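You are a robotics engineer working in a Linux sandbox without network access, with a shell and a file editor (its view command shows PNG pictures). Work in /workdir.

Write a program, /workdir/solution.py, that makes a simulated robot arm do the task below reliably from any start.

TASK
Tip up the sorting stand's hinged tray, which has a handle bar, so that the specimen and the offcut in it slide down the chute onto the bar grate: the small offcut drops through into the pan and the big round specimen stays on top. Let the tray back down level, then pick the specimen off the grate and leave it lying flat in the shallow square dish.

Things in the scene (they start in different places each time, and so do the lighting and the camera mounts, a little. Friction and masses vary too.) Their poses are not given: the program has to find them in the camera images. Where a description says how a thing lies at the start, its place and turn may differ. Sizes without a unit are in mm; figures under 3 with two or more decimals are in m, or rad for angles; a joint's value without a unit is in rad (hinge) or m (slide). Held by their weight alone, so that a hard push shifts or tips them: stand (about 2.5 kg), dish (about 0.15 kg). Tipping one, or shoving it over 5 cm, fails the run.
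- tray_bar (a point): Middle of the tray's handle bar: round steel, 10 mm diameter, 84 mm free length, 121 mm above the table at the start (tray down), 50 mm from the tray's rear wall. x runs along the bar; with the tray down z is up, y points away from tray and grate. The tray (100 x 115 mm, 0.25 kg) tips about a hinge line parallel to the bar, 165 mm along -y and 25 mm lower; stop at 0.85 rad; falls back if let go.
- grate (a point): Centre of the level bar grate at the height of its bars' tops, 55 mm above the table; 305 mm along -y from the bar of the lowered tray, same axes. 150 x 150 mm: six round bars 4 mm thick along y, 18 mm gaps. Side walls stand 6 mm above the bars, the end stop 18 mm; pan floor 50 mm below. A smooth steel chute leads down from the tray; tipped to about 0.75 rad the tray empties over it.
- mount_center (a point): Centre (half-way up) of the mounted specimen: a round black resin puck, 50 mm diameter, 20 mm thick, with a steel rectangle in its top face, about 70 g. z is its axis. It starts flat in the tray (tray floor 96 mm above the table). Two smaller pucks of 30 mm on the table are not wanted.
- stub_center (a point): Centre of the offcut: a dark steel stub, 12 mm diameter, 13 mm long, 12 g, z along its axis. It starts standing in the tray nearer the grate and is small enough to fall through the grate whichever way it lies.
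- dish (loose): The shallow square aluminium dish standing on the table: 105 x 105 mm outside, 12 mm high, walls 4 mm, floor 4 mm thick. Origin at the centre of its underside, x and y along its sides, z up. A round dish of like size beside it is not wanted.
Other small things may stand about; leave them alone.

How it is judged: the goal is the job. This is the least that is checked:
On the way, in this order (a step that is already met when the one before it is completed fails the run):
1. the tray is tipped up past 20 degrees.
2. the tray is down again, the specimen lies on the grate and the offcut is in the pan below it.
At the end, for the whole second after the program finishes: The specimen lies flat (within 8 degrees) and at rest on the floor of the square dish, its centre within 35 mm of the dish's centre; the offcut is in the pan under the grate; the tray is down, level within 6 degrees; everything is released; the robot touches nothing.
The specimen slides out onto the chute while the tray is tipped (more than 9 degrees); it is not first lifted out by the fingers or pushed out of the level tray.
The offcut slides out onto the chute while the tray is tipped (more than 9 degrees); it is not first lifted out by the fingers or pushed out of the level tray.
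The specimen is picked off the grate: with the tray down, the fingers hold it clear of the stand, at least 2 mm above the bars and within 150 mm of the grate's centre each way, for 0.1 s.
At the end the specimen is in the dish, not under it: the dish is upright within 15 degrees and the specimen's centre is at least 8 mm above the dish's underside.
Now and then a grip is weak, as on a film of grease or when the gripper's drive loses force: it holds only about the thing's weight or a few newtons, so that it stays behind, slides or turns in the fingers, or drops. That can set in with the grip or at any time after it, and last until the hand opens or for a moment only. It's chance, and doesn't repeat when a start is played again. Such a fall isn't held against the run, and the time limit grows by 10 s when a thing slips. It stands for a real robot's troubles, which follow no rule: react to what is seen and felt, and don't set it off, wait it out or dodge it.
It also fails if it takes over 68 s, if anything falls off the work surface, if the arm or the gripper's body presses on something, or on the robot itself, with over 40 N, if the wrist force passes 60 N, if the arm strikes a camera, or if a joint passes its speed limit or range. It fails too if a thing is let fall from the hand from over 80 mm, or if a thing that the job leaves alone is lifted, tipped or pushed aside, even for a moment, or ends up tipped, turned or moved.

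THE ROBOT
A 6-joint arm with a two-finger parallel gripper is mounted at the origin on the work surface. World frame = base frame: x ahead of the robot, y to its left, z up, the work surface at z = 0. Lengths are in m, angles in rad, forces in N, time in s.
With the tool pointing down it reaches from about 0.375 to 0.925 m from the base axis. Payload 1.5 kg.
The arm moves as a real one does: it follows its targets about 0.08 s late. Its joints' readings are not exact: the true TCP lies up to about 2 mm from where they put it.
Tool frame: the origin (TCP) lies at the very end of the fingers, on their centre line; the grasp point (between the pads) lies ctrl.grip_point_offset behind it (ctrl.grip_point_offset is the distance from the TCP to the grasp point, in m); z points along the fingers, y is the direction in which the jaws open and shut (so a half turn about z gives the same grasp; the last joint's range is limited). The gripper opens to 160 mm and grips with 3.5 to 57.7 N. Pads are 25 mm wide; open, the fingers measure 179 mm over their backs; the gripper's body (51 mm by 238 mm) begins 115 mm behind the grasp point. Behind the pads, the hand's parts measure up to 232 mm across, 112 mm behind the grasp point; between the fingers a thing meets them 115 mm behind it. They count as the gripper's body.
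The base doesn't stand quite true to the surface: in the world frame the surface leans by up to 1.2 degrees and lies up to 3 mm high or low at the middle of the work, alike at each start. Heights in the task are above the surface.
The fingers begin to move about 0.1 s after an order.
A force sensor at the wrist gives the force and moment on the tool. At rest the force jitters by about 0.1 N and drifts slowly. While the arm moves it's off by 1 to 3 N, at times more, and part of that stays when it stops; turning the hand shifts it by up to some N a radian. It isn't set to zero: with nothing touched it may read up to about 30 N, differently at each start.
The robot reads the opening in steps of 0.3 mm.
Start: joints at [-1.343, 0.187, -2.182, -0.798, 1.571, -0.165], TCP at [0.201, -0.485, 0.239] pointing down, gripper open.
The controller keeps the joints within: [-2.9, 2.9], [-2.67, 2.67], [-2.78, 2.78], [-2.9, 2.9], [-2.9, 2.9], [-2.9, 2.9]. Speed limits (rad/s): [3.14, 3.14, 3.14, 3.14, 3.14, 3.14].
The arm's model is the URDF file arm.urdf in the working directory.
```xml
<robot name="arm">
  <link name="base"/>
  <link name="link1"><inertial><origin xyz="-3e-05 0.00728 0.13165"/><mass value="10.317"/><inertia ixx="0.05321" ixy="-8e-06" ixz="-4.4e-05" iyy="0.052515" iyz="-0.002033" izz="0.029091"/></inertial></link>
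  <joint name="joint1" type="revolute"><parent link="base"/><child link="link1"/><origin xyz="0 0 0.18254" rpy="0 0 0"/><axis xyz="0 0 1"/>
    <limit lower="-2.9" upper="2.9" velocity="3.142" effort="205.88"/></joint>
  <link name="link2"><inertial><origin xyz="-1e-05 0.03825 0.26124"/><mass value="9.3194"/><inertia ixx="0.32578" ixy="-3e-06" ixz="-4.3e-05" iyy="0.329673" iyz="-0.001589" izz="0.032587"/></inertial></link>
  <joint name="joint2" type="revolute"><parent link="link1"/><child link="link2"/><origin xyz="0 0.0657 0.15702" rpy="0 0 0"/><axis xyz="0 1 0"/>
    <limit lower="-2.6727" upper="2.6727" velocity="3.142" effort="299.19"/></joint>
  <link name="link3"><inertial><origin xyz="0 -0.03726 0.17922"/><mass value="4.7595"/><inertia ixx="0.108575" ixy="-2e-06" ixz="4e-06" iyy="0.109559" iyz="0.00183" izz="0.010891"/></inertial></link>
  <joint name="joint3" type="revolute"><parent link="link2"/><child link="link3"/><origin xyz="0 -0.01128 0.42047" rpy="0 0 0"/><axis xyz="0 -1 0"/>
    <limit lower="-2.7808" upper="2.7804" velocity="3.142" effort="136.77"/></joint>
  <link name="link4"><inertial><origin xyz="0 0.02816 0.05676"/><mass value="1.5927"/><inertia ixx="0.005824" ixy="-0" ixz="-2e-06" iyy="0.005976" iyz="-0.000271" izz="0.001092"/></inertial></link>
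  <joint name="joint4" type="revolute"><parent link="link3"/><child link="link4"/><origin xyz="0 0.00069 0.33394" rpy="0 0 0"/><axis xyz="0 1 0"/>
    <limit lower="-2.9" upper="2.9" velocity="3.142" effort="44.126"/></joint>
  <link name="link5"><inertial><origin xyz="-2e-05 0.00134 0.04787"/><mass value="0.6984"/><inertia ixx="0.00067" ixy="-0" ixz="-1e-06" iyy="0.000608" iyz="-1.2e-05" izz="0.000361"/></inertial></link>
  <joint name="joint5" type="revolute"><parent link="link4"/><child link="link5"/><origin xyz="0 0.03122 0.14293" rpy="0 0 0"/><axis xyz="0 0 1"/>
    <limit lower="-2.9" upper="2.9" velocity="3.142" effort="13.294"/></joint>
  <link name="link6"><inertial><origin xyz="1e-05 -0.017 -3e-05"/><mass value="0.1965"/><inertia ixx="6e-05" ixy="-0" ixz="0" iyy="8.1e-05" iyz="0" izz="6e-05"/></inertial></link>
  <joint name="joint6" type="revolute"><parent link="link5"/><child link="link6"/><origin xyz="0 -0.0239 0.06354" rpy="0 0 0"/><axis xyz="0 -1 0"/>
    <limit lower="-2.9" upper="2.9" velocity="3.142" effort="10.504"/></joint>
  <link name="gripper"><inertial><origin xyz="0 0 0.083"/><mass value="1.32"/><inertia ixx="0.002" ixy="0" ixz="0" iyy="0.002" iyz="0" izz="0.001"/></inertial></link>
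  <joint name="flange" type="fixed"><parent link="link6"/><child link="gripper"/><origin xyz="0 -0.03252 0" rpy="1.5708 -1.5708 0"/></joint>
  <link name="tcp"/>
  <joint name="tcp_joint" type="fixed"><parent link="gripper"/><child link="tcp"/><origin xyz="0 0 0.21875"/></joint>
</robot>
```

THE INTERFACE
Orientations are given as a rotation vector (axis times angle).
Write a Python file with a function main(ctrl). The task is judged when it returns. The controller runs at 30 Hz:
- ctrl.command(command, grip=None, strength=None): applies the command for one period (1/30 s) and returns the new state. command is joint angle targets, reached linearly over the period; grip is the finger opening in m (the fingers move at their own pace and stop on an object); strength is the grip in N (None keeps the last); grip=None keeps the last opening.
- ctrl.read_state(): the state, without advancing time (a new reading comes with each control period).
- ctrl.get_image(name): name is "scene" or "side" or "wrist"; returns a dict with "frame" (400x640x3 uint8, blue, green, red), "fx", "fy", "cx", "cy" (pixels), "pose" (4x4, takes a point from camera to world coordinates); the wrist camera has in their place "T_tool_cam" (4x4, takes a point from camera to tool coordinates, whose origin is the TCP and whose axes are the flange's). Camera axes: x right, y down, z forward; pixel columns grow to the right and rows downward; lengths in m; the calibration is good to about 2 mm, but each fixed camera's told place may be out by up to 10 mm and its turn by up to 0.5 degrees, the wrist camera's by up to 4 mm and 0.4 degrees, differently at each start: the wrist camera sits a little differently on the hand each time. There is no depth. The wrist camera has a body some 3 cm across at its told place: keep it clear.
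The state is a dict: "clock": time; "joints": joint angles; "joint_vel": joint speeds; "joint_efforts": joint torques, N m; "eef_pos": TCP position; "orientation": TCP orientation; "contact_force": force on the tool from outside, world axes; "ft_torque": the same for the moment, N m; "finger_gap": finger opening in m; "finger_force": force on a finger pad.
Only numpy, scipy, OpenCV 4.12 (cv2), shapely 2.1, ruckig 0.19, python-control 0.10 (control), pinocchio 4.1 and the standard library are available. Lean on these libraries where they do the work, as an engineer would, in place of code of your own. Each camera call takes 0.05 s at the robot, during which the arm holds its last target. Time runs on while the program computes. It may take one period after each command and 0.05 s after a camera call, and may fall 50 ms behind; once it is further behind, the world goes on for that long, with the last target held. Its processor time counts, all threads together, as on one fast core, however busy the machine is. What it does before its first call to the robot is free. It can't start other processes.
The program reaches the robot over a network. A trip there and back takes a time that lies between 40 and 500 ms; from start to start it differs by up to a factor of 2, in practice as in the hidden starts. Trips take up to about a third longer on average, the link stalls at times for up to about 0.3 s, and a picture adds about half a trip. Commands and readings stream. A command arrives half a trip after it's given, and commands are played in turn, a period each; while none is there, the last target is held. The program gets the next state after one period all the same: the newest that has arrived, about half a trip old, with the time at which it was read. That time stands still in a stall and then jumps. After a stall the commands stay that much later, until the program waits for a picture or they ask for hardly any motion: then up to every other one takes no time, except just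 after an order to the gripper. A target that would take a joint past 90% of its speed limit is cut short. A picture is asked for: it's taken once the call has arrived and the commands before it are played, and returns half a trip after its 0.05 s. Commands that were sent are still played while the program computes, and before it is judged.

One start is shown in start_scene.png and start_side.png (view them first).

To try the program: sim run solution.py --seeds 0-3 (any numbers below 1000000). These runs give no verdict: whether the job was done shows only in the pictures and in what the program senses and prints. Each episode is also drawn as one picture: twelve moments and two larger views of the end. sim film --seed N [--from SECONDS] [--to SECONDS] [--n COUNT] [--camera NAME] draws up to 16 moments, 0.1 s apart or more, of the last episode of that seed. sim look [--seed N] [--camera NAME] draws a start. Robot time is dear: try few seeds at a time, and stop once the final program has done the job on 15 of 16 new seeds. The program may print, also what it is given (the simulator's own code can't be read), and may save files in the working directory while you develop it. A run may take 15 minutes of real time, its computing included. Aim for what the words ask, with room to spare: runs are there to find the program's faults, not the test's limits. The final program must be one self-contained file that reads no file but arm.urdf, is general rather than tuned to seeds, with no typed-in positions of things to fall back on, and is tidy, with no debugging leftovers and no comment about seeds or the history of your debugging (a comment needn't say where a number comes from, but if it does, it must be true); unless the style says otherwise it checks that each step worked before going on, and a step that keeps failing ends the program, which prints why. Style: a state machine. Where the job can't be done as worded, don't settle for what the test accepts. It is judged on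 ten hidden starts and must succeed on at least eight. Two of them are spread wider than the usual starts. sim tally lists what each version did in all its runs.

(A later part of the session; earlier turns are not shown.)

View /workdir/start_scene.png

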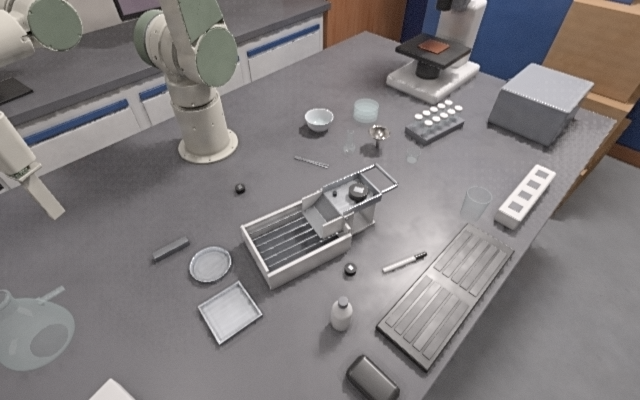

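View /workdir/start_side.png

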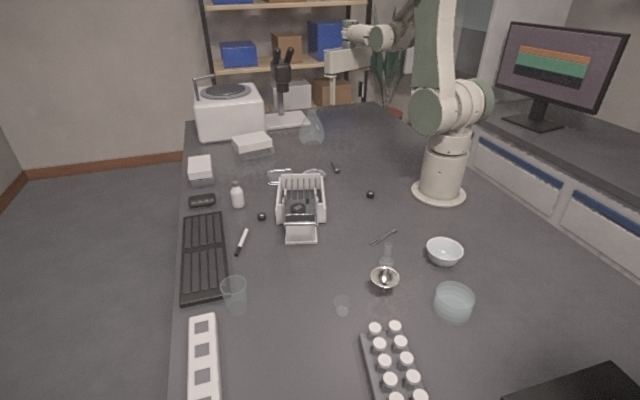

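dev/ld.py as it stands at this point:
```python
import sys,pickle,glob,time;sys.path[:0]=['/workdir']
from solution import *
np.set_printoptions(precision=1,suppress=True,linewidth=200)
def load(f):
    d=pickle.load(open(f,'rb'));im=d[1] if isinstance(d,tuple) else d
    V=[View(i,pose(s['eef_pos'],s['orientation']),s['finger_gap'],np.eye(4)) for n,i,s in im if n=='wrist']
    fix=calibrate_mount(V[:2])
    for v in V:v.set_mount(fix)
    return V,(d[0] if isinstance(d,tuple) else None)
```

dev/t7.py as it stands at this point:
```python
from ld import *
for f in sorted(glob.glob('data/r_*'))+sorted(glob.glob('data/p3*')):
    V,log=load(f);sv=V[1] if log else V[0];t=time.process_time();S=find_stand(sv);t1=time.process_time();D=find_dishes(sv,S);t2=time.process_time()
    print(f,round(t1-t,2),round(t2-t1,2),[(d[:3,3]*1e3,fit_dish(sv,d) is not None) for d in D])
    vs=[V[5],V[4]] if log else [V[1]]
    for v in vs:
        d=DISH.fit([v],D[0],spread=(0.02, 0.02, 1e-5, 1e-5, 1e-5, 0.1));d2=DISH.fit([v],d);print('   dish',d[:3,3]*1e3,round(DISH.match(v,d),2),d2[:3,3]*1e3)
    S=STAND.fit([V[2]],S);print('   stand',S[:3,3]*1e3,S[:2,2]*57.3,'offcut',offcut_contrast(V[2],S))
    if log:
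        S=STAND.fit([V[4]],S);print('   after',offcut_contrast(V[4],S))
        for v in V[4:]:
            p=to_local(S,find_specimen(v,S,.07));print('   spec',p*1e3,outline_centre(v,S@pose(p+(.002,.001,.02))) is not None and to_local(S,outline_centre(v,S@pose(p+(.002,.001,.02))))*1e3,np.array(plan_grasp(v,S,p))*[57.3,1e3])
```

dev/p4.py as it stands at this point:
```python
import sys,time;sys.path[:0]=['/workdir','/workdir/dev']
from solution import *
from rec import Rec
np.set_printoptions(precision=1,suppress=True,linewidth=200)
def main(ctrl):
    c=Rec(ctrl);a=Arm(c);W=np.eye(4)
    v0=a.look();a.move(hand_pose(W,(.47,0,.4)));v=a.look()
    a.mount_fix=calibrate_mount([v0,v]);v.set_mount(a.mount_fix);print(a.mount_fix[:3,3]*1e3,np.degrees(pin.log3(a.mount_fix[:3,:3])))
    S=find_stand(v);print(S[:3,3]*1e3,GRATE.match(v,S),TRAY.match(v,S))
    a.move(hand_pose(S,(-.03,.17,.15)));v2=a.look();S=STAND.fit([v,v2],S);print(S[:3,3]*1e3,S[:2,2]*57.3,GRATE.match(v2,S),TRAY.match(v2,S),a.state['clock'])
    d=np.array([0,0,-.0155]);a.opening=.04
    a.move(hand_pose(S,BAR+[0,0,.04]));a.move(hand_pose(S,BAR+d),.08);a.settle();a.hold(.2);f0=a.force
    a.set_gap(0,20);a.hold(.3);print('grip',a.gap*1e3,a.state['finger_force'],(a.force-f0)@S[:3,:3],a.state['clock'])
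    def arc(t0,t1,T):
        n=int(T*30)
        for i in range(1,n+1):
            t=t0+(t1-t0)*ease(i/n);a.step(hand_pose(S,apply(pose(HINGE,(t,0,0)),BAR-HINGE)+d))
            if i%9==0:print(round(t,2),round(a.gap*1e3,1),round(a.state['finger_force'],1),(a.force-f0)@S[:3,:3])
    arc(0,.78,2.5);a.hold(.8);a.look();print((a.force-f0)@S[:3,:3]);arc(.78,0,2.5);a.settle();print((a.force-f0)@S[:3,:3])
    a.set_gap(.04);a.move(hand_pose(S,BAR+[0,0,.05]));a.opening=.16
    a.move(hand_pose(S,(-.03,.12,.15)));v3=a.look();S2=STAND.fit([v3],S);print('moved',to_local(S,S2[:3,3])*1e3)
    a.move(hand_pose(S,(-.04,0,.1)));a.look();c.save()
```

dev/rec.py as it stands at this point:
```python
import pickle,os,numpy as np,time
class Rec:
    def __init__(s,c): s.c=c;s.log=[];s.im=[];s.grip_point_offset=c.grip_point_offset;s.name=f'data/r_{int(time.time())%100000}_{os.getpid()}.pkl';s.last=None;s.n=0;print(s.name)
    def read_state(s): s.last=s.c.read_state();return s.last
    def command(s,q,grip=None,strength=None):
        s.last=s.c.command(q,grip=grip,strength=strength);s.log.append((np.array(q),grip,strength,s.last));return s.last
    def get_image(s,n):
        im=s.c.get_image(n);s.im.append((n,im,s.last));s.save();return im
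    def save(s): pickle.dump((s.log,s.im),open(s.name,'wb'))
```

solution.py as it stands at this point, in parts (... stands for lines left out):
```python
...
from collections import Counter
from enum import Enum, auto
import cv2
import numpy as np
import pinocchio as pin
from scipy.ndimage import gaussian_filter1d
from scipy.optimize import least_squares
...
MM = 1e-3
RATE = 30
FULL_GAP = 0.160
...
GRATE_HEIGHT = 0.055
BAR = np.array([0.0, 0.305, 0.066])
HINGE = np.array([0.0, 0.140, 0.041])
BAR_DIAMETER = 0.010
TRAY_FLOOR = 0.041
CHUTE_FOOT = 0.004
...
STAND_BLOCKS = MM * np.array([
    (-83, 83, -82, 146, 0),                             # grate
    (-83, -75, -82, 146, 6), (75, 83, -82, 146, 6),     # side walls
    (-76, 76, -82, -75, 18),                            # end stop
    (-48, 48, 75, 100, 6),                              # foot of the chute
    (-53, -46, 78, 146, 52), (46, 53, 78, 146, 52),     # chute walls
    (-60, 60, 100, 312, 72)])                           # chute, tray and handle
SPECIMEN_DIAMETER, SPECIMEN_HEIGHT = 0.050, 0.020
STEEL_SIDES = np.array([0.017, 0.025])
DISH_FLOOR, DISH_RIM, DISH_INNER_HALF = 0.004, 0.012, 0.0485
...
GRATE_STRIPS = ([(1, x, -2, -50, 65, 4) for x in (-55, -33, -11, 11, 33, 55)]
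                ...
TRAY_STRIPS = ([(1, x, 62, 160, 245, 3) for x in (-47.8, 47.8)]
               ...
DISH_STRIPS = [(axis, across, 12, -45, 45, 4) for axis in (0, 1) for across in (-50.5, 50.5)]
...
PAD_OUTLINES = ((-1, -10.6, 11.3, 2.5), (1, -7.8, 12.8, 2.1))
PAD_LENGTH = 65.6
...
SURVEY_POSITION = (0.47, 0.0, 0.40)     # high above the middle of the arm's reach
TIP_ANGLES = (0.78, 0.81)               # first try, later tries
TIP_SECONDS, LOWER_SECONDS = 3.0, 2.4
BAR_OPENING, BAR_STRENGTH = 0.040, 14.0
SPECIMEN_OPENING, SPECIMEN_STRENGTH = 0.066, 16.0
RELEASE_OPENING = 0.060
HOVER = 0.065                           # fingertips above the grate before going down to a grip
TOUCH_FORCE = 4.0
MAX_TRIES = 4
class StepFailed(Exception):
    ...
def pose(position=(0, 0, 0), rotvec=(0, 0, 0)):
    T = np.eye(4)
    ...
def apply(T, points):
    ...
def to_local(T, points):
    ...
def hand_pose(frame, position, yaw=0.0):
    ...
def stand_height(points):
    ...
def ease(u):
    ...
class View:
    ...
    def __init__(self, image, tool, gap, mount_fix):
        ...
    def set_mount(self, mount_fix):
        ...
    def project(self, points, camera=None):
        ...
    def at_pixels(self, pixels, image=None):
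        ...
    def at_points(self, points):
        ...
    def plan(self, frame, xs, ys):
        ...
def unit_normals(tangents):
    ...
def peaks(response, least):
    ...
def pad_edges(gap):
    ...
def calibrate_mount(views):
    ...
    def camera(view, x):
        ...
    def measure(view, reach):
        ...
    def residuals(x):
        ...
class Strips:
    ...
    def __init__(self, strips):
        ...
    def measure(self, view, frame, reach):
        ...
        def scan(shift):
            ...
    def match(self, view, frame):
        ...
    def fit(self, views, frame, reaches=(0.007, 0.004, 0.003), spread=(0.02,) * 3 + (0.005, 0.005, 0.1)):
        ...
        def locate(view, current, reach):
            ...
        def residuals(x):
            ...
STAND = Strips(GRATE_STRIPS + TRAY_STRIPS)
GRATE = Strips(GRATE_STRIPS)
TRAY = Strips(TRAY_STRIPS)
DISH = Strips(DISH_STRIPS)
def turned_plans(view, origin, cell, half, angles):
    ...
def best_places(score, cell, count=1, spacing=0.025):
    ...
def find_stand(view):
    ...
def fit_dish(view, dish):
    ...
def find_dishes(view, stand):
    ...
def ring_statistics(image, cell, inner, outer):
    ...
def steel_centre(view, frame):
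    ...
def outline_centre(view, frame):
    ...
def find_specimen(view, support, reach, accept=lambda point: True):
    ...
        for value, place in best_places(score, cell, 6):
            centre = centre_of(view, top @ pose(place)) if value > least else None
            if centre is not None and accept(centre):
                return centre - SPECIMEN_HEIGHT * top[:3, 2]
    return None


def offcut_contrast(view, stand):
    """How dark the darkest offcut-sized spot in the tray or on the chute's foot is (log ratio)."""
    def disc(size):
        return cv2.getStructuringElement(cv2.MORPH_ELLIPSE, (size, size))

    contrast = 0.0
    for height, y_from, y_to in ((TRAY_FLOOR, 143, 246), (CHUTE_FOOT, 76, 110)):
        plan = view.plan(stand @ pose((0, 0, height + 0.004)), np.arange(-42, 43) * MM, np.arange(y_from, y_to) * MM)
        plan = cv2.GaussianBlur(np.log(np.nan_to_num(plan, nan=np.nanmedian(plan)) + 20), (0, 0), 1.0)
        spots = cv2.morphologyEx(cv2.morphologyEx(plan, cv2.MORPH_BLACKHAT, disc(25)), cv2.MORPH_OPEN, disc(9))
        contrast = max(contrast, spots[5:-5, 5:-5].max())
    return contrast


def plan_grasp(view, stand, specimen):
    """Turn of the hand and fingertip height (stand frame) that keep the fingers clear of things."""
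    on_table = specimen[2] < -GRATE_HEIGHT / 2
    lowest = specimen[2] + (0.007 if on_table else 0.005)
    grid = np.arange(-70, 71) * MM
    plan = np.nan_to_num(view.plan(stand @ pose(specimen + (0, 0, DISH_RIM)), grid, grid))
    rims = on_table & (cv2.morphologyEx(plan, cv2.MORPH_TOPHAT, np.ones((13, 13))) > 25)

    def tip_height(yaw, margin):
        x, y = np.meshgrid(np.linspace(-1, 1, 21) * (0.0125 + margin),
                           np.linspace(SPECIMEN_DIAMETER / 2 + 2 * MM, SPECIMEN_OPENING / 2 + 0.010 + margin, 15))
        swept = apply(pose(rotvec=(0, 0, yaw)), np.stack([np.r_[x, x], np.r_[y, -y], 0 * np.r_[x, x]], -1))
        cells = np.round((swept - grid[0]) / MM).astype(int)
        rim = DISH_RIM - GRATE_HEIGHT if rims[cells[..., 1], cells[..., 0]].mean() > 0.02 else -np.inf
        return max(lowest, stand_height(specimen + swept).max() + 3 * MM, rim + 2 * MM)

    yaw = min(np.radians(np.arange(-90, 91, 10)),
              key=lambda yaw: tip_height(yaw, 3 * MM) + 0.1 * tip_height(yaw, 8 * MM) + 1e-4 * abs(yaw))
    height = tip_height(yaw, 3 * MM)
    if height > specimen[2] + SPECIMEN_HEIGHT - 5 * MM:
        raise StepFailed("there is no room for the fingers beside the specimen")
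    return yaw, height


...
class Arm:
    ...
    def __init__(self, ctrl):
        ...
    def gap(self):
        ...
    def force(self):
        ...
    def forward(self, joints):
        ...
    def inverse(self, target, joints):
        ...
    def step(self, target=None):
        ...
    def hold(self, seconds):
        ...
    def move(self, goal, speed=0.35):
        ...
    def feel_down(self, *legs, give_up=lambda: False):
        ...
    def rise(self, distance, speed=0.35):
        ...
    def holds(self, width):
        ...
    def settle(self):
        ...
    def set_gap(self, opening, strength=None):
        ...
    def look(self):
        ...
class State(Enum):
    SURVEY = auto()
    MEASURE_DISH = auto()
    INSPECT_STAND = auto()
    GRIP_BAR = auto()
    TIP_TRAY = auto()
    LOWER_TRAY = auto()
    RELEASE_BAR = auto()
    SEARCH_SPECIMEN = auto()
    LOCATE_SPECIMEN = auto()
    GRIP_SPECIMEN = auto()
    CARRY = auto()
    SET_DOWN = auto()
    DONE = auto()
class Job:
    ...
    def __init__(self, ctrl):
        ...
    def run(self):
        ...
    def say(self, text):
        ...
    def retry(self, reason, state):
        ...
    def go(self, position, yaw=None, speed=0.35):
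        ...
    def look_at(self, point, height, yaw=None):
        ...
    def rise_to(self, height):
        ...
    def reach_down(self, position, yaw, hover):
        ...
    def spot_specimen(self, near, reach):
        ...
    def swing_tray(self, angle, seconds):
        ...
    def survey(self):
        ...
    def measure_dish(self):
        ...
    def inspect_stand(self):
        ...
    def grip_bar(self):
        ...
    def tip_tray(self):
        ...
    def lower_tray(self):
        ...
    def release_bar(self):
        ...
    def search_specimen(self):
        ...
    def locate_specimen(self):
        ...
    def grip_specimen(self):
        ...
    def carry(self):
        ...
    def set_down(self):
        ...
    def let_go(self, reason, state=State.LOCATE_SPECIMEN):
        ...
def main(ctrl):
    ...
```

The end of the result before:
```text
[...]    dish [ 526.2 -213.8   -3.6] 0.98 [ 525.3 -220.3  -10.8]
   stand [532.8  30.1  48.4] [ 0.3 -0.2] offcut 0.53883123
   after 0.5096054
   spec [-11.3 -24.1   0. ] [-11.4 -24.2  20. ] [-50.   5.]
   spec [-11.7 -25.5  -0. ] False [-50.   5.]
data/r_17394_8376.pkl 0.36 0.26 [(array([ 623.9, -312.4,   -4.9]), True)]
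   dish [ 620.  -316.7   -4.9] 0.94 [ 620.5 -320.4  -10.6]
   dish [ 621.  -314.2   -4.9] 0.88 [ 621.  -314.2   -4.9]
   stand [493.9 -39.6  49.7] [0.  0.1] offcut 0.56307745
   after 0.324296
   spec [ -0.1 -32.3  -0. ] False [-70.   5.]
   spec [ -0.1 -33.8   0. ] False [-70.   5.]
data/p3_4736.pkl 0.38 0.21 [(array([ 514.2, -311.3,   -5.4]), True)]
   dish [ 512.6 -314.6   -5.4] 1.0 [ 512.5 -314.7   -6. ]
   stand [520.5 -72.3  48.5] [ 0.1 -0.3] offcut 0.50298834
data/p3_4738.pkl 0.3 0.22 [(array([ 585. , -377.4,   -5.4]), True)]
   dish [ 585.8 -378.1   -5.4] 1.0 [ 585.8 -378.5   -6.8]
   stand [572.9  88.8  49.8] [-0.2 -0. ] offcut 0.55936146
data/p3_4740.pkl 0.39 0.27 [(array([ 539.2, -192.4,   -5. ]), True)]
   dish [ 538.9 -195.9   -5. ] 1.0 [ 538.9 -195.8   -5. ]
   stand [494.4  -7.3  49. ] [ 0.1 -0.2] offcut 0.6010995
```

```bash
cd /workdir; cat > dev/t8.py <<'E'
from ld import *
r=[]
for f in sorted(glob.glob('data/r_*')):
    V,log=load(f);S=find_stand(V[1]);row=[]
    for v in (V[2],V[4]):
        S=STAND.fit([v],S)
        row.append(np.nan_to_num(v.plan(S@pose((0,0,.008)),np.arange(-.055,.055,.0004),np.arange(.06,.13,.0004))))
        row.append(np.nan_to_num(v.plan(S@pose((0,0,.045)),np.arange(-.055,.055,.0004),np.arange(.13,.26,.0004))))
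    r.append(np.vstack(row))
cv2.imwrite('m.png',np.hstack(r).astype('u1'))
E
python dev/t8.py
```

View /workdir/m.png

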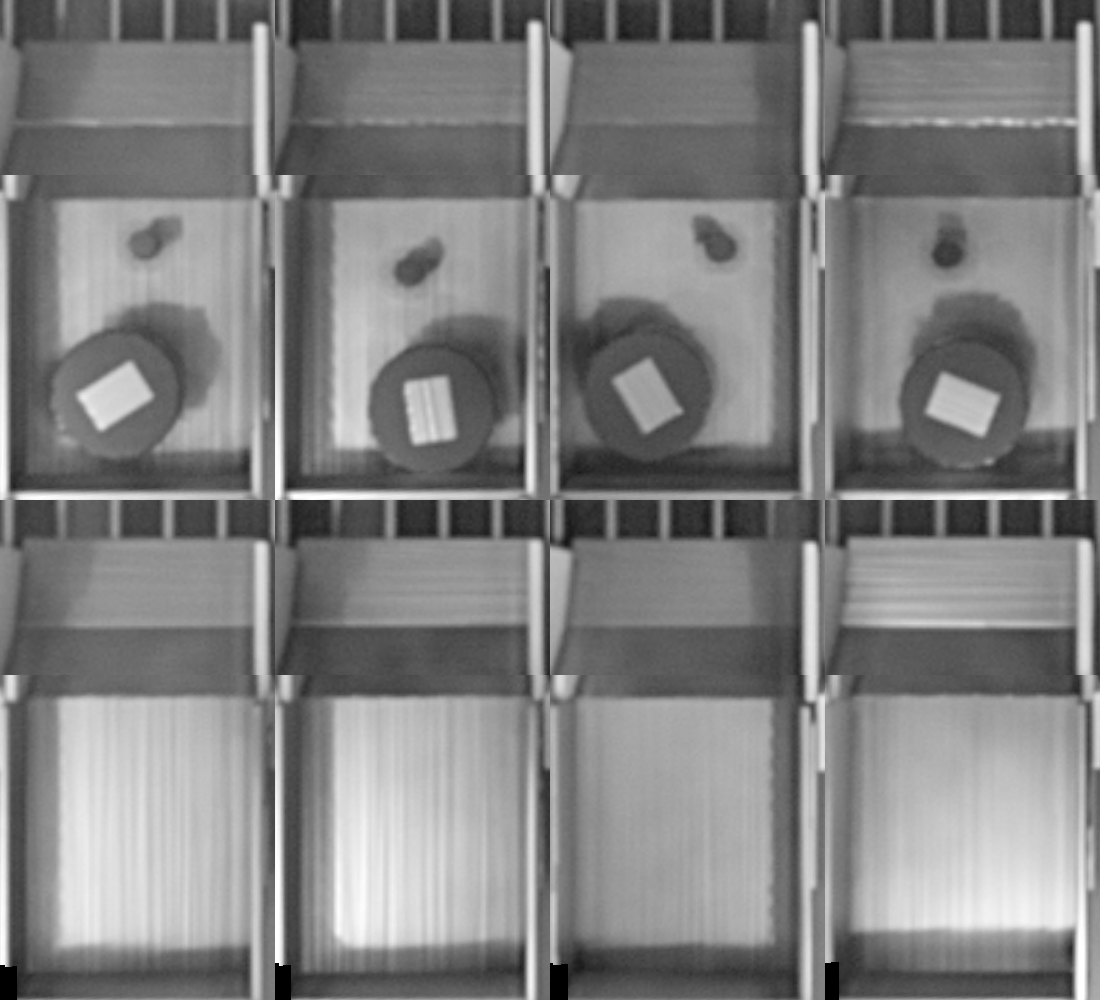

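```bash
cd /workdir; python - <<'E'
s=open('solution.py').read()
i=s.index("def offcut_contrast");j=s.index("def plan_grasp")
s=s[:i]+'''def offcut_contrast(view, stand):
    """Log contrast of the darkest offcut-sized spot in the tray or on the chute's foot.

    A spot has to be darker than its surroundings in most directions, which the walls' shadows are not.
    """
    reach = 11
    angles = np.radians(np.arange(0, 360, 30))
    shifts = np.round(reach * np.c_[np.sin(angles), np.cos(angles)]).astype(int)
    contrast = 0.0
    for height, y_from, y_to in ((TRAY_FLOOR, 142, 248), (CHUTE_FOOT, 78, 112)):
        plan = view.plan(stand @ pose((0, 0, height + 4 * MM)),
                         np.arange(-42, 43) * MM, np.arange(y_from, y_to) * MM)
        plan = cv2.GaussianBlur(np.log(np.nan_to_num(plan, nan=np.nanmedian(plan)) + 20), (0, 0), 2.0)
        padded = np.pad(plan, reach, mode="edge")
        around = [np.roll(padded, shift, (0, 1))[reach:-reach, reach:-reach] for shift in shifts]
        contrast = max(contrast, (np.sort(around, 0)[3] - plan).max())
    return contrast


'''+s[j:]
open('solution.py','w').write(s)
E
python dev/t7.py | grep -e offcut -e after
cat > dev/run.py <<'E'
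import sys;sys.path[:0]=['/workdir','/workdir/dev']
import solution
from rec import Rec
def main(ctrl):
    c=Rec(ctrl)
    try: solution.main(c)
    finally: c.save()
E
sed -i 's/;s.save();return im/;return im/' dev/rec.py; mkdir -p data/a; mv data/r_* data/a; sim run dev/run.py --seeds 4-7
```

```text
   stand [572.2  89.4  48.7] [-0.  -0.2] offcut 0.38753796
   after 0.0266428
   stand [544.3 -11.5  48.6] [-0.1 -0. ] offcut 0.5318351
   after 0.035367966
   stand [532.8  30.1  48.4] [ 0.3 -0.2] offcut 0.49616766
   after 0.017315388
   stand [493.9 -39.6  49.7] [0.  0.1] offcut 0.56974745
   after 0.0585289
   stand [520.5 -72.3  48.5] [ 0.1 -0.3] offcut 0.41680288
   stand [572.9  88.8  49.8] [-0.2 -0. ] offcut 0.5742197
   stand [494.4  -7.3  49. ] [ 0.1 -0.2] offcut 0.6646433
seed 4: ran (33.43 s, 0.17 s of it while the program computed)
  peaks (forces smoothed over 0.04 s; joint_speed as a share of its limit): {'wrist_N': 14.04, 'joint_speed': 0.48}
  printed:
    data/r_17871_12041.pkl
      0.0 s  SURVEY
      2.4 s  MEASURE_DISH
      4.5 s  INSPECT_STAND
      6.2 s  GRIP_BAR
      9.3 s  TIP_TRAY
     13.1 s  LOWER_TRAY
     15.5 s  RELEASE_BAR
     18.4 s  INSPECT_STAND
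     19.8 s  LOCATE_SPECIMEN
     21.0 s  GRIP_SPECIMEN
     24.2 s  CARRY
     26.3 s  SET_DOWN
     30.6 s  LOCATE_SPECIMEN
     32.0 s  the specimen is 1 mm from the dish's centre
     32.0 s  done: the specimen lies in the square dish
seed 5: ran (35.99 s, 0.17 s of it while the program computed)
  peaks (forces smoothed over 0.04 s; joint_speed as a share of its limit): {'wrist_N': 11.01, 'joint_speed': 0.48}
  printed:
    data/r_17872_12040.pkl
      0.0 s  SURVEY
      2.6 s  MEASURE_DISH
      4.6 s  INSPECT_STAND
      6.2 s  GRIP_BAR
      9.2 s  TIP_TRAY
     13.0 s  LOWER_TRAY
     15.3 s  RELEASE_BAR
     18.3 s  INSPECT_STAND
     19.6 s  LOCATE_SPECIMEN
     20.9 s  GRIP_SPECIMEN
     24.1 s  CARRY
     25.9 s  SET_DOWN
     30.1 s  the dish's floor was not felt
     33.2 s  LOCATE_SPECIMEN
     34.6 s  the specimen is 3 mm from the dish's centre
     34.6 s  done: the specimen lies in the square dish
seed 6: ran (32.83 s, 0.18 s of it while the program computed)
  peaks (forces smoothed over 0.04 s; joint_speed as a share of its limit): {'wrist_N': 13.77, 'joint_speed': 0.49}
  printed:
    data/r_17872_12043.pkl
      0.0 s  SURVEY
      2.6 s  MEASURE_DISH
      4.9 s  INSPECT_STAND
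      6.5 s  GRIP_BAR
      9.5 s  TIP_TRAY
     13.3 s  LOWER_TRAY
     15.7 s  RELEASE_BAR
     18.6 s  INSPECT_STAND
     20.1 s  LOCATE_SPECIMEN
     21.4 s  GRIP_SPECIMEN
     24.4 s  CARRY
     26.2 s  SET_DOWN
     30.6 s  LOCATE_SPECIMEN
     31.5 s  the specimen is 1 mm from the dish's centre
     31.5 s  done: the specimen lies in the square dish
seed 7: ran (33.35 s, 0.16 s of it while the program computed)
  peaks (forces smoothed over 0.04 s; joint_speed as a share of its limit): {'wrist_N': 12.88, 'joint_speed': 0.48}
  printed:
    data/r_17872_12048.pkl
      0.0 s  SURVEY
      2.5 s  MEASURE_DISH
      4.9 s  INSPECT_STAND
      6.6 s  GRIP_BAR
      9.6 s  TIP_TRAY
     13.4 s  LOWER_TRAY
     15.8 s  RELEASE_BAR
     18.7 s  INSPECT_STAND
     20.0 s  LOCATE_SPECIMEN
     21.3 s  GRIP_SPECIMEN
     24.4 s  CARRY
     26.1 s  SET_DOWN
     30.6 s  LOCATE_SPECIMEN
     32.0 s  the specimen is 1 mm from the dish's centre
     32.0 s  done: the specimen lies in the square dish
seed 4 drawn, picture: /workdir/pics/film_18_4.png
seed 5 drawn, picture: /workdir/pics/film_18_5.png
seed 6 drawn, picture: /workdir/pics/film_18_6.png
seed 7 drawn, picture: /workdir/pics/film_18_7.png
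4 run
```

View /workdir/pics/film_18_5.png

```bash
cd /workdir; cat > dev/plot.py <<'E'
import pickle,sys,numpy as np,cv2
out=[]
for f in sys.argv[1:]:
    log,_=pickle.load(open(f,'rb'));t=np.array([l[3]['clock'] for l in log]);F=np.array([l[3]['contact_force'] for l in log]);F-=F[0]
    im=np.full((330,1800,3),255,'u1');X=(t*1790/t[-1])
    for v in(-10,-5,0,5,10):cv2.line(im,(0,165-v*12),(1800,165-v*12),(220,220,220))
    for k in range(0,int(t[-1]),2):cv2.putText(im,str(k),(int(k*1790/t[-1]),325),0,.4,(0,0,0))
    def pl(y,c):cv2.polylines(im,[np.c_[X,y].astype('i4')],False,c,1,cv2.LINE_AA)
    for i,c in enumerate([(0,0,255),(0,160,0),(255,0,0)]):pl(165-F[:,i]*12,c)
    pl(320-np.array([l[3]['finger_gap'] for l in log])*1900,(200,0,200));pl(320-np.array([l[3]['eef_pos'][2] for l in log])*700,(0,0,0));pl(320-np.array([l[3]['finger_force'] for l in log])*3,(0,160,220))
    out.append(im)
cv2.imwrite('m.png',np.vstack(out))
E
python dev/plot.py data/r_*
```

View /workdir/m.png

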